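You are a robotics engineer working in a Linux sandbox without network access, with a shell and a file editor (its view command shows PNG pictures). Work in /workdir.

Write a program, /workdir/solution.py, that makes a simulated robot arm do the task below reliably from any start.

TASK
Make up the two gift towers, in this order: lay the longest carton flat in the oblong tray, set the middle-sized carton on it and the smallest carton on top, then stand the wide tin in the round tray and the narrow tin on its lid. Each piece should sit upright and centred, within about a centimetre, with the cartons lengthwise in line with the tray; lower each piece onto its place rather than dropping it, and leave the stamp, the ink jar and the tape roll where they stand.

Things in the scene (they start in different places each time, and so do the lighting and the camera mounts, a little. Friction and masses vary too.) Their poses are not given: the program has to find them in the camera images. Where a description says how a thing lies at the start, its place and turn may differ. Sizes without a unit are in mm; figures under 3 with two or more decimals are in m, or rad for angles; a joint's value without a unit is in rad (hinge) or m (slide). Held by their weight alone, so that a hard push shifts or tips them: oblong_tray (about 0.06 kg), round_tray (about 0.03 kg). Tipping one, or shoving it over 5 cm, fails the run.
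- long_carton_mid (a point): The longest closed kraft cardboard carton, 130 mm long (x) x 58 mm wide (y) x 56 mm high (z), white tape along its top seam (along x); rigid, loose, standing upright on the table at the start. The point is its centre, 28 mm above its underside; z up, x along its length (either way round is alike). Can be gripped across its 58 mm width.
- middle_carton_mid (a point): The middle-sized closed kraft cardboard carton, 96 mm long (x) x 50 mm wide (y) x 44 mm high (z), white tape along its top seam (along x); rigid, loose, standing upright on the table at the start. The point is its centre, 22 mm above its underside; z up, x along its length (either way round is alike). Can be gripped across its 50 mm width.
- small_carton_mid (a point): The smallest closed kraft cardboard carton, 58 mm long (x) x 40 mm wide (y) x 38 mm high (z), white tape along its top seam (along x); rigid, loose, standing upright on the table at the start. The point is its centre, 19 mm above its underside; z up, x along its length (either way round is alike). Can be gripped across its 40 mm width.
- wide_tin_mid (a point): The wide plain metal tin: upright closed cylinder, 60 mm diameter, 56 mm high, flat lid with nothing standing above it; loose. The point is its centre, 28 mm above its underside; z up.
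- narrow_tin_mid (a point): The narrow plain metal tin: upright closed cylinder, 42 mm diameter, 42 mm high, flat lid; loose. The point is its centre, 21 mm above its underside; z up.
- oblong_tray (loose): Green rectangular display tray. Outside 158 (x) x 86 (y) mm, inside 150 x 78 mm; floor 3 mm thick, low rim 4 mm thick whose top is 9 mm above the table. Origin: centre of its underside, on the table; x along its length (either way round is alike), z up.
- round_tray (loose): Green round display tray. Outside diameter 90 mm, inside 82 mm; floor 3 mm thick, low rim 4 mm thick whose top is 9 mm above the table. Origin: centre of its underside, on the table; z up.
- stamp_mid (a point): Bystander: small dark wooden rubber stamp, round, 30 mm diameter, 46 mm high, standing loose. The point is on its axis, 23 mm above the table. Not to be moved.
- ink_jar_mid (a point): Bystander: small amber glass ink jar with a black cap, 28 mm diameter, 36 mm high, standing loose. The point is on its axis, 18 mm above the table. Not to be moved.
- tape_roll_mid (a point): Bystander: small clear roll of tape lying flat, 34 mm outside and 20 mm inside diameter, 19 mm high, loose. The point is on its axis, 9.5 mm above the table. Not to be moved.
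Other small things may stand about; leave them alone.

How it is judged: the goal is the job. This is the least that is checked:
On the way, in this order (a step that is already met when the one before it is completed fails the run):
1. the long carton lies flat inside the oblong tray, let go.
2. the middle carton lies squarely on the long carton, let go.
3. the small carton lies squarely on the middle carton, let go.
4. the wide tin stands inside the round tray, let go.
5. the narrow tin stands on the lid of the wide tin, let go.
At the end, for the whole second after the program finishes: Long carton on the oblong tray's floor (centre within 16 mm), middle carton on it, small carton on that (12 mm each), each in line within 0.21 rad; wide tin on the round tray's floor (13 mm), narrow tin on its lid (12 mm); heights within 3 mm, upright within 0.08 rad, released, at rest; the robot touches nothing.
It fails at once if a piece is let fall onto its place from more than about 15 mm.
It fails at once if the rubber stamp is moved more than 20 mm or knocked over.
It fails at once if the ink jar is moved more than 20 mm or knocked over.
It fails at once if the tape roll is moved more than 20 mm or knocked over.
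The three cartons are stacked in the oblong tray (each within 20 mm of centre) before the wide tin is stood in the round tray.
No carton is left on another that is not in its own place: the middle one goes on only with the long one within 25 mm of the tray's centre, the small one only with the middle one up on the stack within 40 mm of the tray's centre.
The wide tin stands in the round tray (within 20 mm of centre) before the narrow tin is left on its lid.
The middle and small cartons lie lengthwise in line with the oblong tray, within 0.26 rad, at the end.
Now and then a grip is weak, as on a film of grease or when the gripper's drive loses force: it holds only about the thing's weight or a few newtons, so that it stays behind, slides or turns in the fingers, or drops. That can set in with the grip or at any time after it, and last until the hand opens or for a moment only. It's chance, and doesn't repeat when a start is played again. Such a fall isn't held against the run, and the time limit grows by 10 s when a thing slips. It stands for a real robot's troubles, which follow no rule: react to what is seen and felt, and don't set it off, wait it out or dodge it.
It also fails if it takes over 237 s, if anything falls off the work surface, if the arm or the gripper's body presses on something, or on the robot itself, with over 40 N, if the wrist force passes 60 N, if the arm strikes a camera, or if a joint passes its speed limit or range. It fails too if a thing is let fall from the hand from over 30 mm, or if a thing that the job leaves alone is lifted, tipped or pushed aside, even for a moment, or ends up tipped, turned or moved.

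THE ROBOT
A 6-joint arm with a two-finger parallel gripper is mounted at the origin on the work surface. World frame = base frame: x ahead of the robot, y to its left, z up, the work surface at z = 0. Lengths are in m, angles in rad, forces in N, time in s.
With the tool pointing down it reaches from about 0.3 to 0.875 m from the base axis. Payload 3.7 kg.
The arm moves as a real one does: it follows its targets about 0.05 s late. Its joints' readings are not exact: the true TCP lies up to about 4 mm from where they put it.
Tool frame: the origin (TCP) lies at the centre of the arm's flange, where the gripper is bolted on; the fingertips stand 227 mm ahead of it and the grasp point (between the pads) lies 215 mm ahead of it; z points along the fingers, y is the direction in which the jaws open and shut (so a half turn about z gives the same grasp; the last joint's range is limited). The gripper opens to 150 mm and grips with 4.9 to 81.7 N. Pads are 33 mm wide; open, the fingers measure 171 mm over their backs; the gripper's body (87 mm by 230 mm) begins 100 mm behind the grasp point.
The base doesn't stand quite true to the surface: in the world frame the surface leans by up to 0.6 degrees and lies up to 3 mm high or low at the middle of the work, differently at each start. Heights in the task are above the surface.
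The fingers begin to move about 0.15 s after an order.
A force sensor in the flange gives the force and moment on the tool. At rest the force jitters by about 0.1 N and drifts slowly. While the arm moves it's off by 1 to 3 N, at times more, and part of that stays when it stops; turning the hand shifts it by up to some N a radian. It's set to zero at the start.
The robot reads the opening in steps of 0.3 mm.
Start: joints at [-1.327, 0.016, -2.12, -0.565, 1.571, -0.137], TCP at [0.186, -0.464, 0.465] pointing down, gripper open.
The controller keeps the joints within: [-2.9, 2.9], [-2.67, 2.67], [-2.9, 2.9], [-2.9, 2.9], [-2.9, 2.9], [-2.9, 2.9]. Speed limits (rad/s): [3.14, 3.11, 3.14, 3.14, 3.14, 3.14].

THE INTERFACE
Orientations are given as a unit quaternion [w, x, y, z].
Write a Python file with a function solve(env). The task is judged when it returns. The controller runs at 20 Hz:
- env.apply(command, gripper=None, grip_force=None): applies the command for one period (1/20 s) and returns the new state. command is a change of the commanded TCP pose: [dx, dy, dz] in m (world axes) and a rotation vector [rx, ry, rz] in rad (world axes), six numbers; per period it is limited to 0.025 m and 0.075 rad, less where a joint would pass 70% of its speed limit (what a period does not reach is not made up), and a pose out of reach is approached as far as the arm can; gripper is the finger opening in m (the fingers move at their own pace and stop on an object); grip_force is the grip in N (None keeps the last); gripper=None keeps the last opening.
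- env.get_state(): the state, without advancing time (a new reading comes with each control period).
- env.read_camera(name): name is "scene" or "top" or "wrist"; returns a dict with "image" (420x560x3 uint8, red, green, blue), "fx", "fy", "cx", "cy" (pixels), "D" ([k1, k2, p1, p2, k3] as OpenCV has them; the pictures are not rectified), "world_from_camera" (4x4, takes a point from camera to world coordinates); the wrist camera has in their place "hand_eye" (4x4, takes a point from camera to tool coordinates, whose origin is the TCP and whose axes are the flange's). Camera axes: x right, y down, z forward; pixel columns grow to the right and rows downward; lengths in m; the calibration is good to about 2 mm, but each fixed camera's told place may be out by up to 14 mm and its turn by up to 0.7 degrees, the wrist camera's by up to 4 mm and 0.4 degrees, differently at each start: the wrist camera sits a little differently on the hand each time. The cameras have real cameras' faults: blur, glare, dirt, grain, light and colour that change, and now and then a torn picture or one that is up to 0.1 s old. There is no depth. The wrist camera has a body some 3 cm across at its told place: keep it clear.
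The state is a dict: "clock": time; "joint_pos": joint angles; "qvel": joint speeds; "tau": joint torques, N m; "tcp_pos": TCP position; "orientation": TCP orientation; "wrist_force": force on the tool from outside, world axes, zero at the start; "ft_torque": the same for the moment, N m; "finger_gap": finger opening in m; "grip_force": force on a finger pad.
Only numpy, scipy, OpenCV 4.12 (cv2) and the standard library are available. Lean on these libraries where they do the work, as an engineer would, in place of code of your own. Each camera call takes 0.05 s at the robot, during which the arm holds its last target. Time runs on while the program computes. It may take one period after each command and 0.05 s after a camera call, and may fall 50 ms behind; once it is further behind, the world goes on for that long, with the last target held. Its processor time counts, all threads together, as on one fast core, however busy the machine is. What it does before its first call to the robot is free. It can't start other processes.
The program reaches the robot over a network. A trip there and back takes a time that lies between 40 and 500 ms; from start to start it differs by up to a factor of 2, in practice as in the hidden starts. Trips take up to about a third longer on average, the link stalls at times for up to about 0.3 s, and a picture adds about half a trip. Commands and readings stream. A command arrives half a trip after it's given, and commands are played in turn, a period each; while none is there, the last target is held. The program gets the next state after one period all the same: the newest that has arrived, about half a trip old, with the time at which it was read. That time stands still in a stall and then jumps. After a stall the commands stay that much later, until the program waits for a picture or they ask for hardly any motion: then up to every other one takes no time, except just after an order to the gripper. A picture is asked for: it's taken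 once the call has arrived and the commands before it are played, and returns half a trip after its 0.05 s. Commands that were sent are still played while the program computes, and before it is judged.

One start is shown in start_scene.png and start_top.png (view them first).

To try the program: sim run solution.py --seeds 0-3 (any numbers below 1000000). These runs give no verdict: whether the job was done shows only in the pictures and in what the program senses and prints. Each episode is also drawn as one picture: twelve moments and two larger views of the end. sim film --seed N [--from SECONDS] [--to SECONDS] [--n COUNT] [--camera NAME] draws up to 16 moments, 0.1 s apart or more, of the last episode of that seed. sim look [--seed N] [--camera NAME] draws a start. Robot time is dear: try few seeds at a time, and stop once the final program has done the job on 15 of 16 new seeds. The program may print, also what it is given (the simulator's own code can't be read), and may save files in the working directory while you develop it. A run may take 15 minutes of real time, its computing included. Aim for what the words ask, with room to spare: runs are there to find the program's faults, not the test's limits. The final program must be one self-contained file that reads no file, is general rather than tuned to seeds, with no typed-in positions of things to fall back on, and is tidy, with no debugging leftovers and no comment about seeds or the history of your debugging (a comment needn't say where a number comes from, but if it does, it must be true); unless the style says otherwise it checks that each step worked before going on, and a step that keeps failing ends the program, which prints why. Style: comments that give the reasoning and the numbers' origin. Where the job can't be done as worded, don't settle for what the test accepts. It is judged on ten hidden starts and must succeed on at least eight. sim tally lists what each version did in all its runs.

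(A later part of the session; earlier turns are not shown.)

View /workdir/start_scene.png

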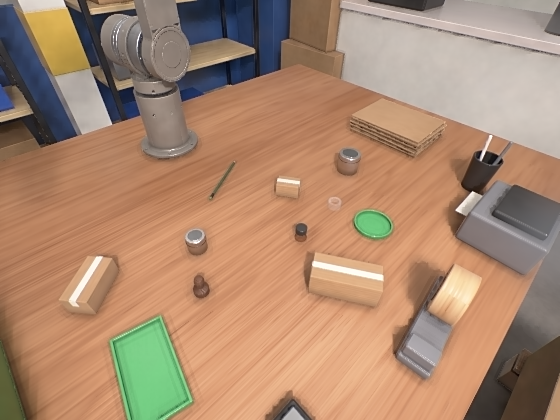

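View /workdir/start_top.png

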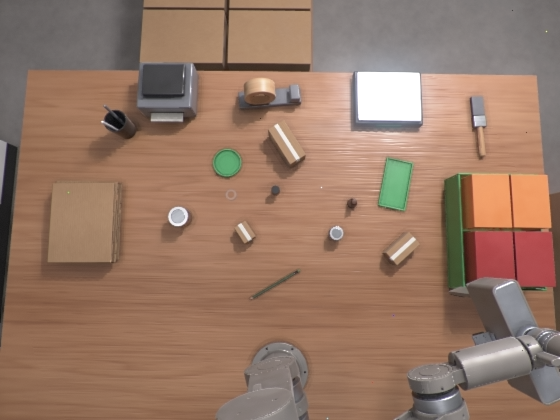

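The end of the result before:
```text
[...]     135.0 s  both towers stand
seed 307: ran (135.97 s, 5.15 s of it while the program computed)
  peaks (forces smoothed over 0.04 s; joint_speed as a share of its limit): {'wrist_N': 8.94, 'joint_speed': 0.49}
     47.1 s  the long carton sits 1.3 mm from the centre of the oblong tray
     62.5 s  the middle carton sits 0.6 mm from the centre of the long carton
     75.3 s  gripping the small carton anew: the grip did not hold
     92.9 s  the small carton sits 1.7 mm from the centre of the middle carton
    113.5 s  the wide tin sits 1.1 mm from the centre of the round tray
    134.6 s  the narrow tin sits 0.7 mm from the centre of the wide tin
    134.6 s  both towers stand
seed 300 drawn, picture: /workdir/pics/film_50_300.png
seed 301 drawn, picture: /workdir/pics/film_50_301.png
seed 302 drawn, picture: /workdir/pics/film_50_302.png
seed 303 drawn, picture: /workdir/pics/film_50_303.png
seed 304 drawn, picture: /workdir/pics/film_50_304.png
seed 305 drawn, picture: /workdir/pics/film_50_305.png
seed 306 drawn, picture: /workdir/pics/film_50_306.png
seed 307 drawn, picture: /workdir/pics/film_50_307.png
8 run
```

```bash
cd /workdir; sim run solution.py --seeds 308-315 > f2.txt; cat f2.txt | grep -v -E 'found every|printed'; python3 - <<'E'
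import cv2,numpy as np,re
fs=re.findall(r'picture: (\S+)',open('f1.txt').read()+open('f2.txt').read())
for k in range(2):
    ims=[cv2.imread(f) for f in fs[k*8:k*8+8]]
    ims=[np.hstack([cv2.resize(i[0:225,0:300],(480,360),interpolation=cv2.INTER_CUBIC),cv2.resize(i[450:675,900:],(480,360),interpolation=cv2.INTER_CUBIC)]) for i in ims]
    cv2.imwrite(f'm{k}.png',np.vstack([np.hstack(ims[i:i+2]) for i in range(0,8,2)]))
E
sim tally solution.py | tail -30
```

View /workdir/m0.png

View /workdir/m1.png

```text
seed 308: ran (130.55 s, 5.08 s of it while the program computed)
  peaks (forces smoothed over 0.04 s; joint_speed as a share of its limit): {'wrist_N': 11.93, 'joint_speed': 0.46}
     47.6 s  the long carton sits 0.2 mm from the centre of the oblong tray
     66.6 s  the middle carton sits 1.7 mm from the centre of the long carton
     90.0 s  the small carton sits 1.7 mm from the centre of the middle carton
    113.5 s  the wide tin sits 0.4 mm from the centre of the round tray
    129.1 s  the narrow tin sits 0.7 mm from the centre of the wide tin
    129.1 s  both towers stand
seed 309: ran (125.39 s, 4.93 s of it while the program computed)
  peaks (forces smoothed over 0.04 s; joint_speed as a share of its limit): {'wrist_N': 9.84, 'joint_speed': 0.44}
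     46.2 s  the long carton sits 2.0 mm from the centre of the oblong tray
     64.0 s  the middle carton sits 2.0 mm from the centre of the long carton
     85.0 s  the small carton sits 1.0 mm from the centre of the middle carton
    106.8 s  the wide tin sits 0.7 mm from the centre of the round tray
    121.4 s  the narrow tin is down to its place, though no contact was felt
    124.0 s  the narrow tin sits 0.4 mm from the centre of the wide tin
    124.0 s  both towers stand
seed 310: ran (131.87 s, 5.11 s of it while the program computed)
  peaks (forces smoothed over 0.04 s; joint_speed as a share of its limit): {'wrist_N': 18.2, 'joint_speed': 0.46}
     39.3 s  the long carton has shifted in the fingers; allowing for it
     48.1 s  the long carton sits 0.7 mm from the centre of the oblong tray
     67.8 s  the middle carton sits 1.8 mm from the centre of the long carton
     88.6 s  the small carton sits 3.0 mm from the centre of the middle carton
    111.6 s  the wide tin sits 0.5 mm from the centre of the round tray
    130.4 s  the narrow tin sits 0.9 mm from the centre of the wide tin
    130.4 s  both towers stand
seed 311: ran (115.43 s, 5.03 s of it while the program computed)
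  peaks (forces smoothed over 0.04 s; joint_speed as a share of its limit): {'wrist_N': 10.17, 'joint_speed': 0.44}
     43.1 s  the long carton sits 1.3 mm from the centre of the oblong tray
     59.4 s  the middle carton sits 2.3 mm from the centre of the long carton
     77.5 s  the small carton sits 2.0 mm from the centre of the middle carton
     96.5 s  the wide tin sits 0.1 mm from the centre of the round tray
    114.0 s  the narrow tin sits 0.9 mm from the centre of the wide tin
    114.0 s  both towers stand
seed 312: ran (154.12 s, 5.16 s of it while the program computed)
  peaks (forces smoothed over 0.04 s; joint_speed as a share of its limit): {'wrist_N': 17.46, 'joint_speed': 0.44}
     40.9 s  gripping the long carton anew: the grip did not hold
     61.5 s  the long carton sits 2.1 mm from the centre of the oblong tray
     81.2 s  the middle carton sits 1.9 mm from the centre of the long carton
    103.6 s  the small carton sits 0.9 mm from the centre of the middle carton
    131.0 s  the wide tin sits 0.6 mm from the centre of the round tray
    152.6 s  the narrow tin sits 1.5 mm from the centre of the wide tin
    152.6 s  both towers stand
seed 313: ran (118.89 s, 5.12 s of it while the program computed)
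  peaks (forces smoothed over 0.04 s; joint_speed as a share of its limit): {'wrist_N': 11.65, 'joint_speed': 0.44}
     44.6 s  the long carton sits 0.9 mm from the centre of the oblong tray
     62.7 s  the middle carton sits 0.2 mm from the centre of the long carton
     81.5 s  the small carton sits 0.6 mm from the centre of the middle carton
    100.9 s  the wide tin sits 0.8 mm from the centre of the round tray
    117.5 s  the narrow tin sits 0.9 mm from the centre of the wide tin
    117.5 s  both towers stand
seed 314: stopped at 247.01 s: out of time (247.01 s, 10.4 s of it while the program computed)
  peaks (forces smoothed over 0.04 s; joint_speed as a share of its limit): {'wrist_N': 23.65, 'joint_speed': 0.46}
     49.0 s  the long carton sits 0.1 mm from the centre of the oblong tray
     66.5 s  the middle carton sits 0.6 mm from the centre of the long carton
     96.3 s  gripping the small carton anew: it turned in the fingers
    125.3 s  gripping the small carton anew: it turned in the fingers
    153.8 s  gripping the small carton anew: it turned in the fingers
    182.6 s  gripping the small carton anew: it turned in the fingers
    211.2 s  gripping the small carton anew: it turned in the fingers
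    231.6 s  looking for the small carton: it is not where it was put
    241.7 s  the small carton sits 0.4 mm from the centre of the middle carton
seed 315: ran (121.69 s, 4.82 s of it while the program computed)
  peaks (forces smoothed over 0.04 s; joint_speed as a share of its limit): {'wrist_N': 11.25, 'joint_speed': 0.44}
     44.8 s  the long carton sits 1.2 mm from the centre of the oblong tray
     61.4 s  the middle carton sits 1.5 mm from the centre of the long carton
     82.2 s  the small carton sits 1.2 mm from the centre of the middle carton
    103.6 s  the wide tin sits 1.0 mm from the centre of the round tray
    120.3 s  the narrow tin sits 0.2 mm from the centre of the wide tin
    120.3 s  both towers stand
seed 308 drawn, picture: /workdir/pics/film_58_308.png
seed 309 drawn, picture: /workdir/pics/film_58_309.png
seed 310 drawn, picture: /workdir/pics/film_58_310.png
seed 311 drawn, picture: /workdir/pics/film_58_311.png
seed 312 drawn, picture: /workdir/pics/film_58_312.png
seed 313 drawn, picture: /workdir/pics/film_58_313.png
seed 314 drawn, picture: /workdir/pics/film_58_314.png
seed 315 drawn, picture: /workdir/pics/film_58_315.png
8 run
versions 1-3: 9 runs
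version 4, dev.py: 1 runs, on seeds 2; peak wrist force 12 N, highest fall 0 mm, largest shift of a thing to be left alone 0 mm
version 5, dev.py: 2 runs, on seeds 0-1; peak wrist force 27 N, highest fall 0 mm, largest shift of a thing to be left alone 0 mm
version 6, dev.py: 4 runs, on seeds 9,22,24,33; peak wrist force 35 N, highest fall 0 mm, largest shift of a thing to be left alone 0 mm
version 7, inj2.py: 1 runs, on seeds 13; peak wrist force 10 N, highest fall 16 mm, largest shift of a thing to be left alone 2 mm
version 8, inj1.py: 1 runs, on seeds 24; peak wrist force 12 N, highest fall 54 mm, largest shift of a thing to be left alone 0 mm
version 9, dev.py: 8 runs, on seeds 100-107; peak wrist force 14 N, highest fall 1 mm, largest shift of a thing to be left alone 0 mm
version 10, inj1.py: 1 runs, on seeds 3; peak wrist force 10 N, highest fall 0 mm, largest shift of a thing to be left alone 0 mm
version 11, dev.py: 2 runs, on seeds 17,31; peak wrist force 14 N, highest fall 0 mm, largest shift of a thing to be left alone 0 mm
version 12, inj2.py: 1 runs, on seeds 4; peak wrist force 13 N, highest fall 41 mm, largest shift of a thing to be left alone 0 mm
version 13, solution.py: 8 runs, on seeds 200-207; peak wrist force 47 N, highest fall 0 mm, largest shift of a thing to be left alone 0 mm
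version 14, dev.py: 4 runs, on seeds 200-201,203,207; peak wrist force 15 N, highest fall 0 mm, largest shift of a thing to be left alone 0 mm
version 15, solution.py as it stands: 16 runs, on seeds 300-315; peak wrist force 24 N, highest fall 1 mm, largest shift of a thing to be left alone 0 mm
```

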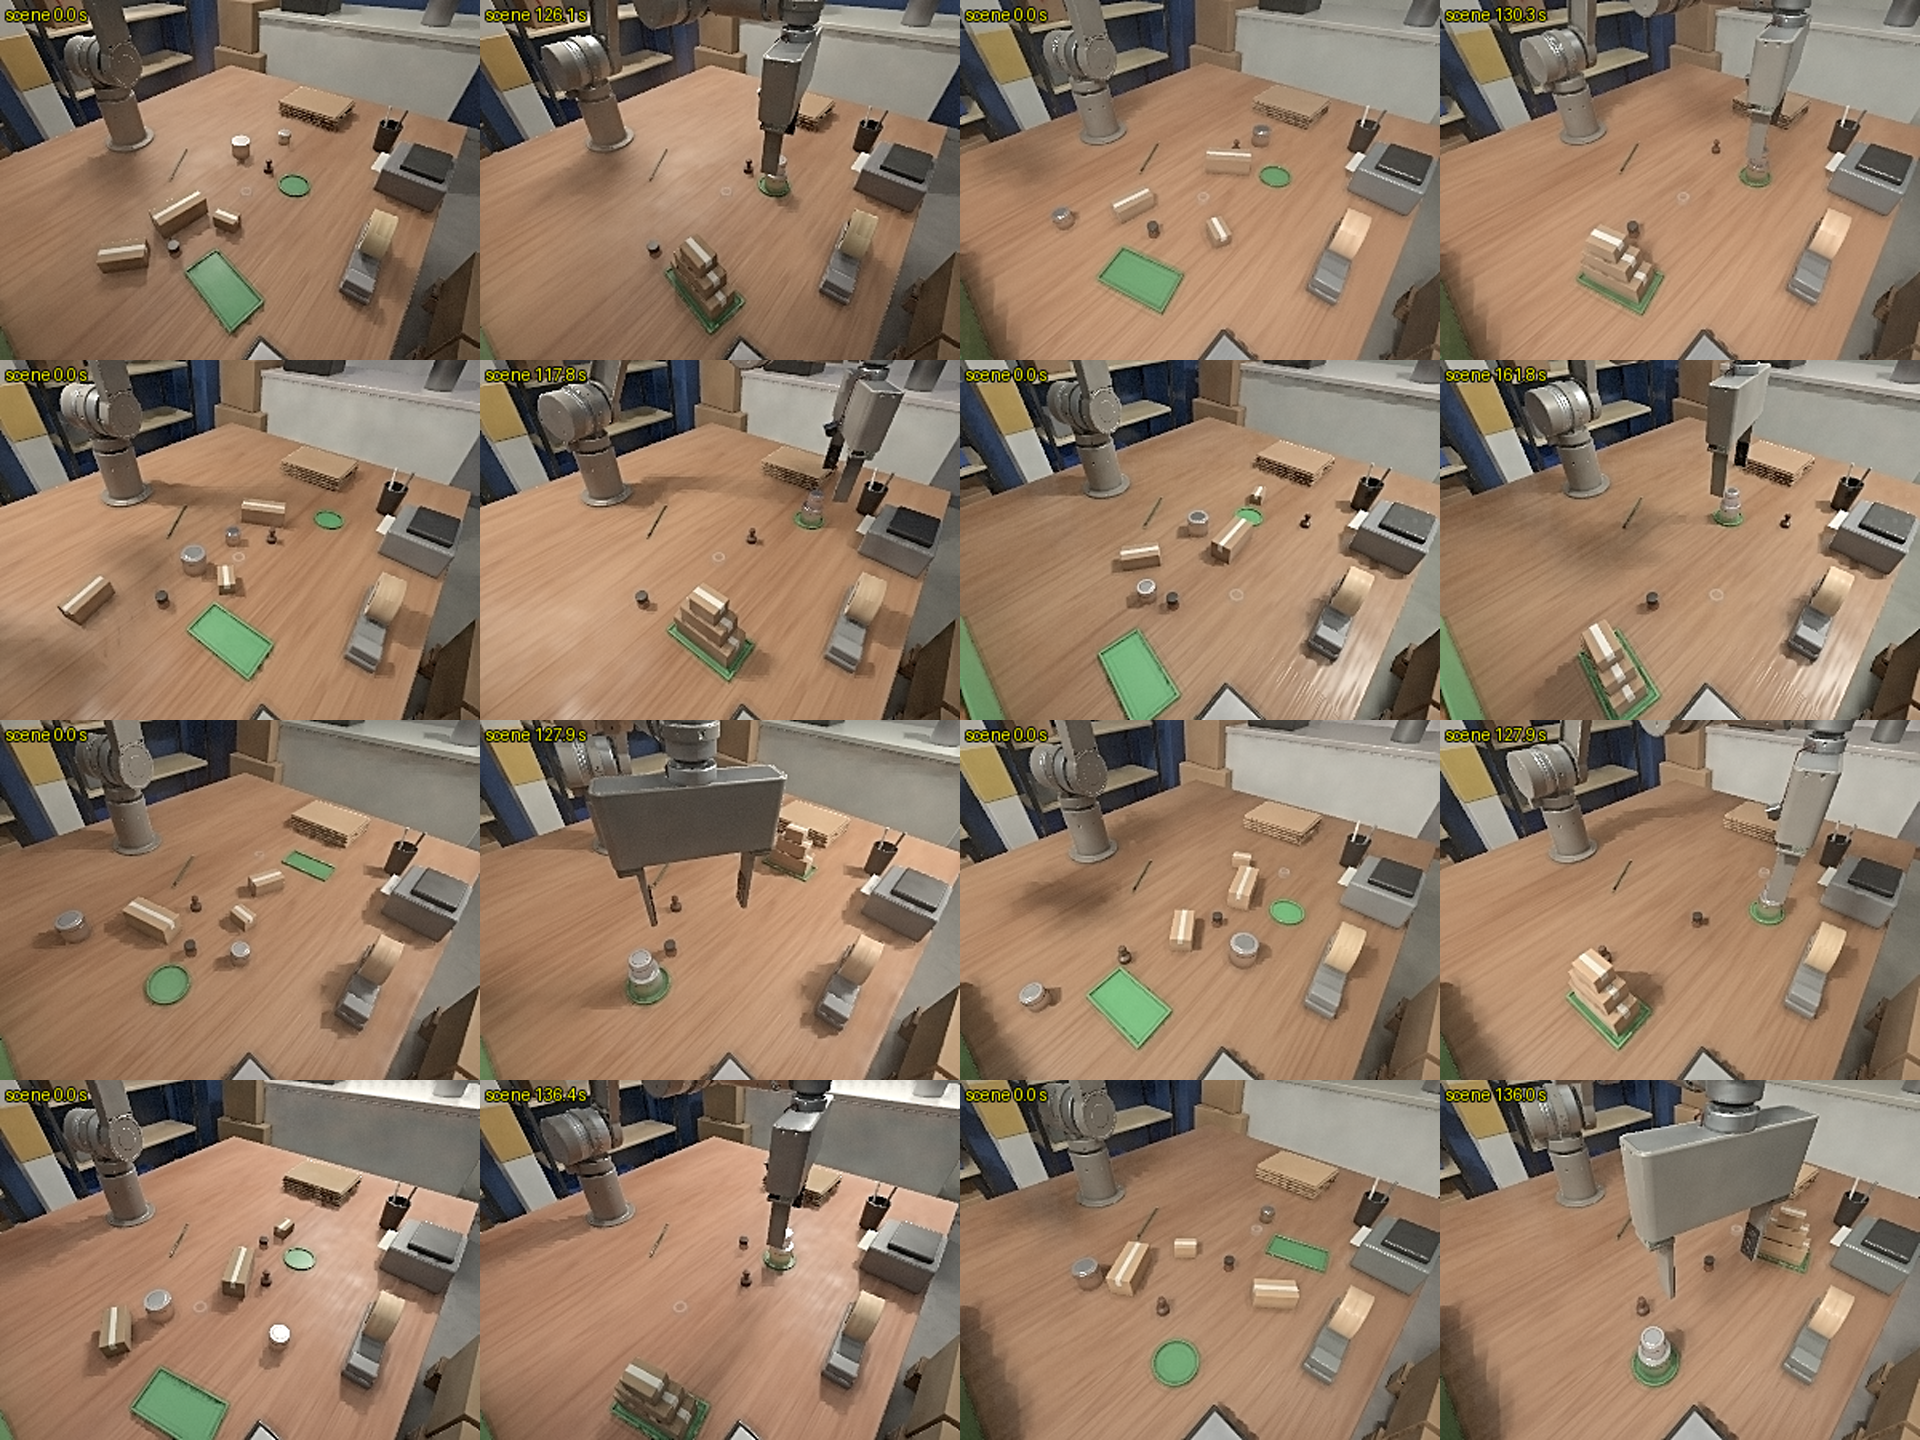

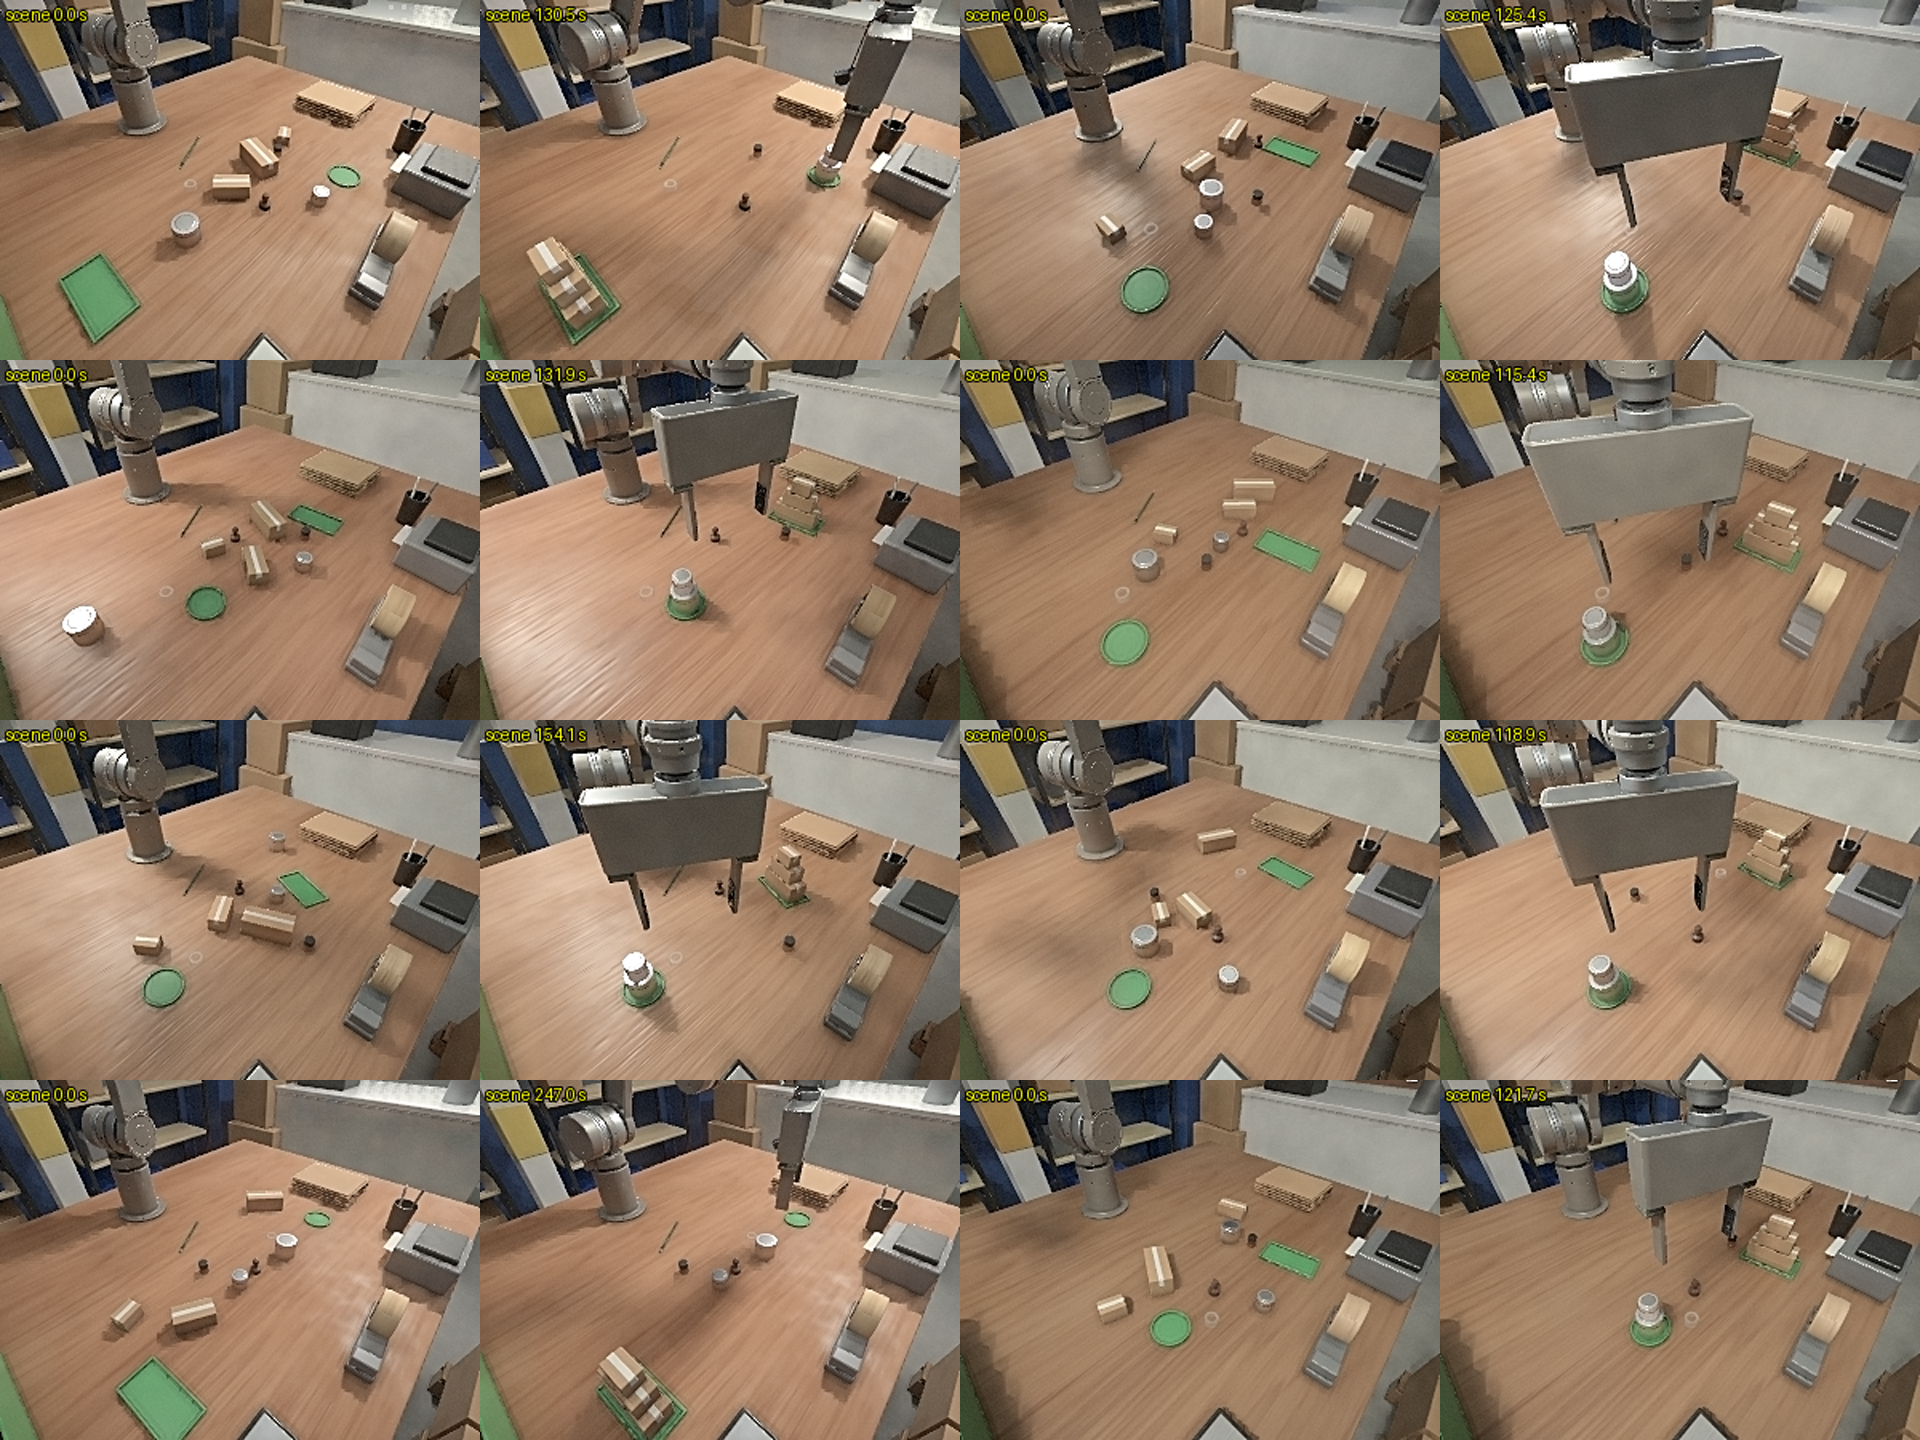

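```bash
cd /workdir; sim film --seed 314 --from 72 --to 84 --n 12 --camera wrist; awk 'length>120' solution.py | wc -l; grep -c -i -E 'debug|seed|open\(' solution.py; grep -h 'sits' f1.txt f2.txt | sed 's/.*sits //' | sort -n | tail -1
```

```text
picture: /workdir/pics/part_2_314.png
0
0
3.0 mm from the centre of the middle carton
```

View /workdir/pics/part_2_314.png

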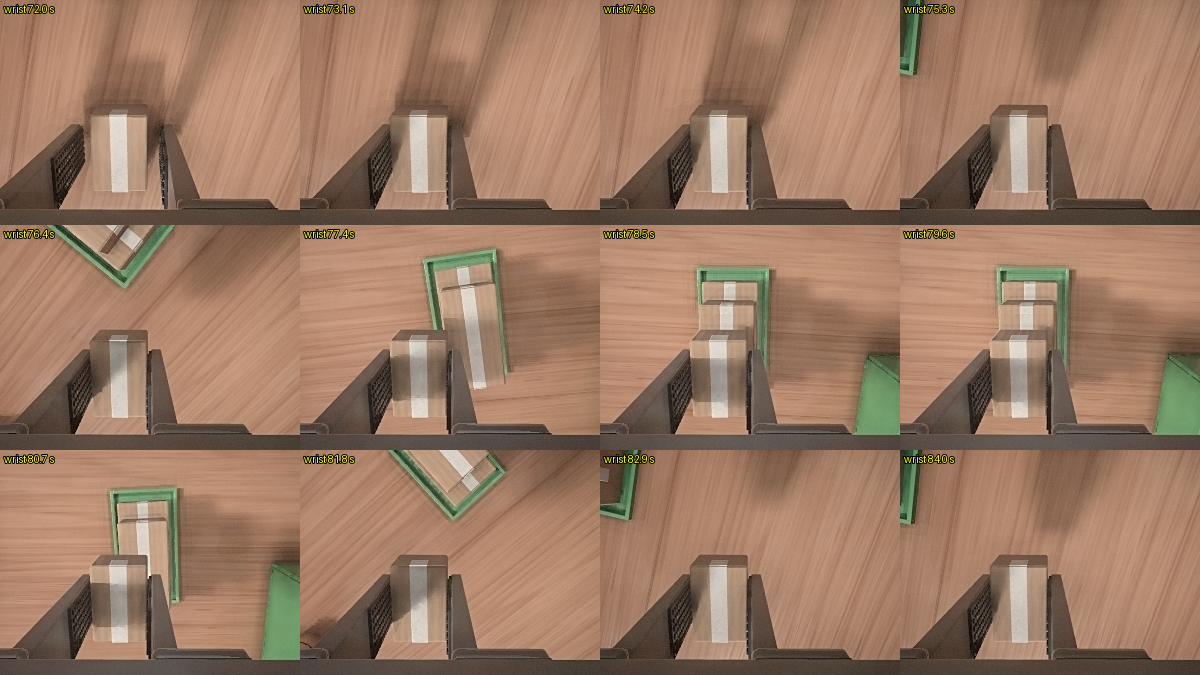

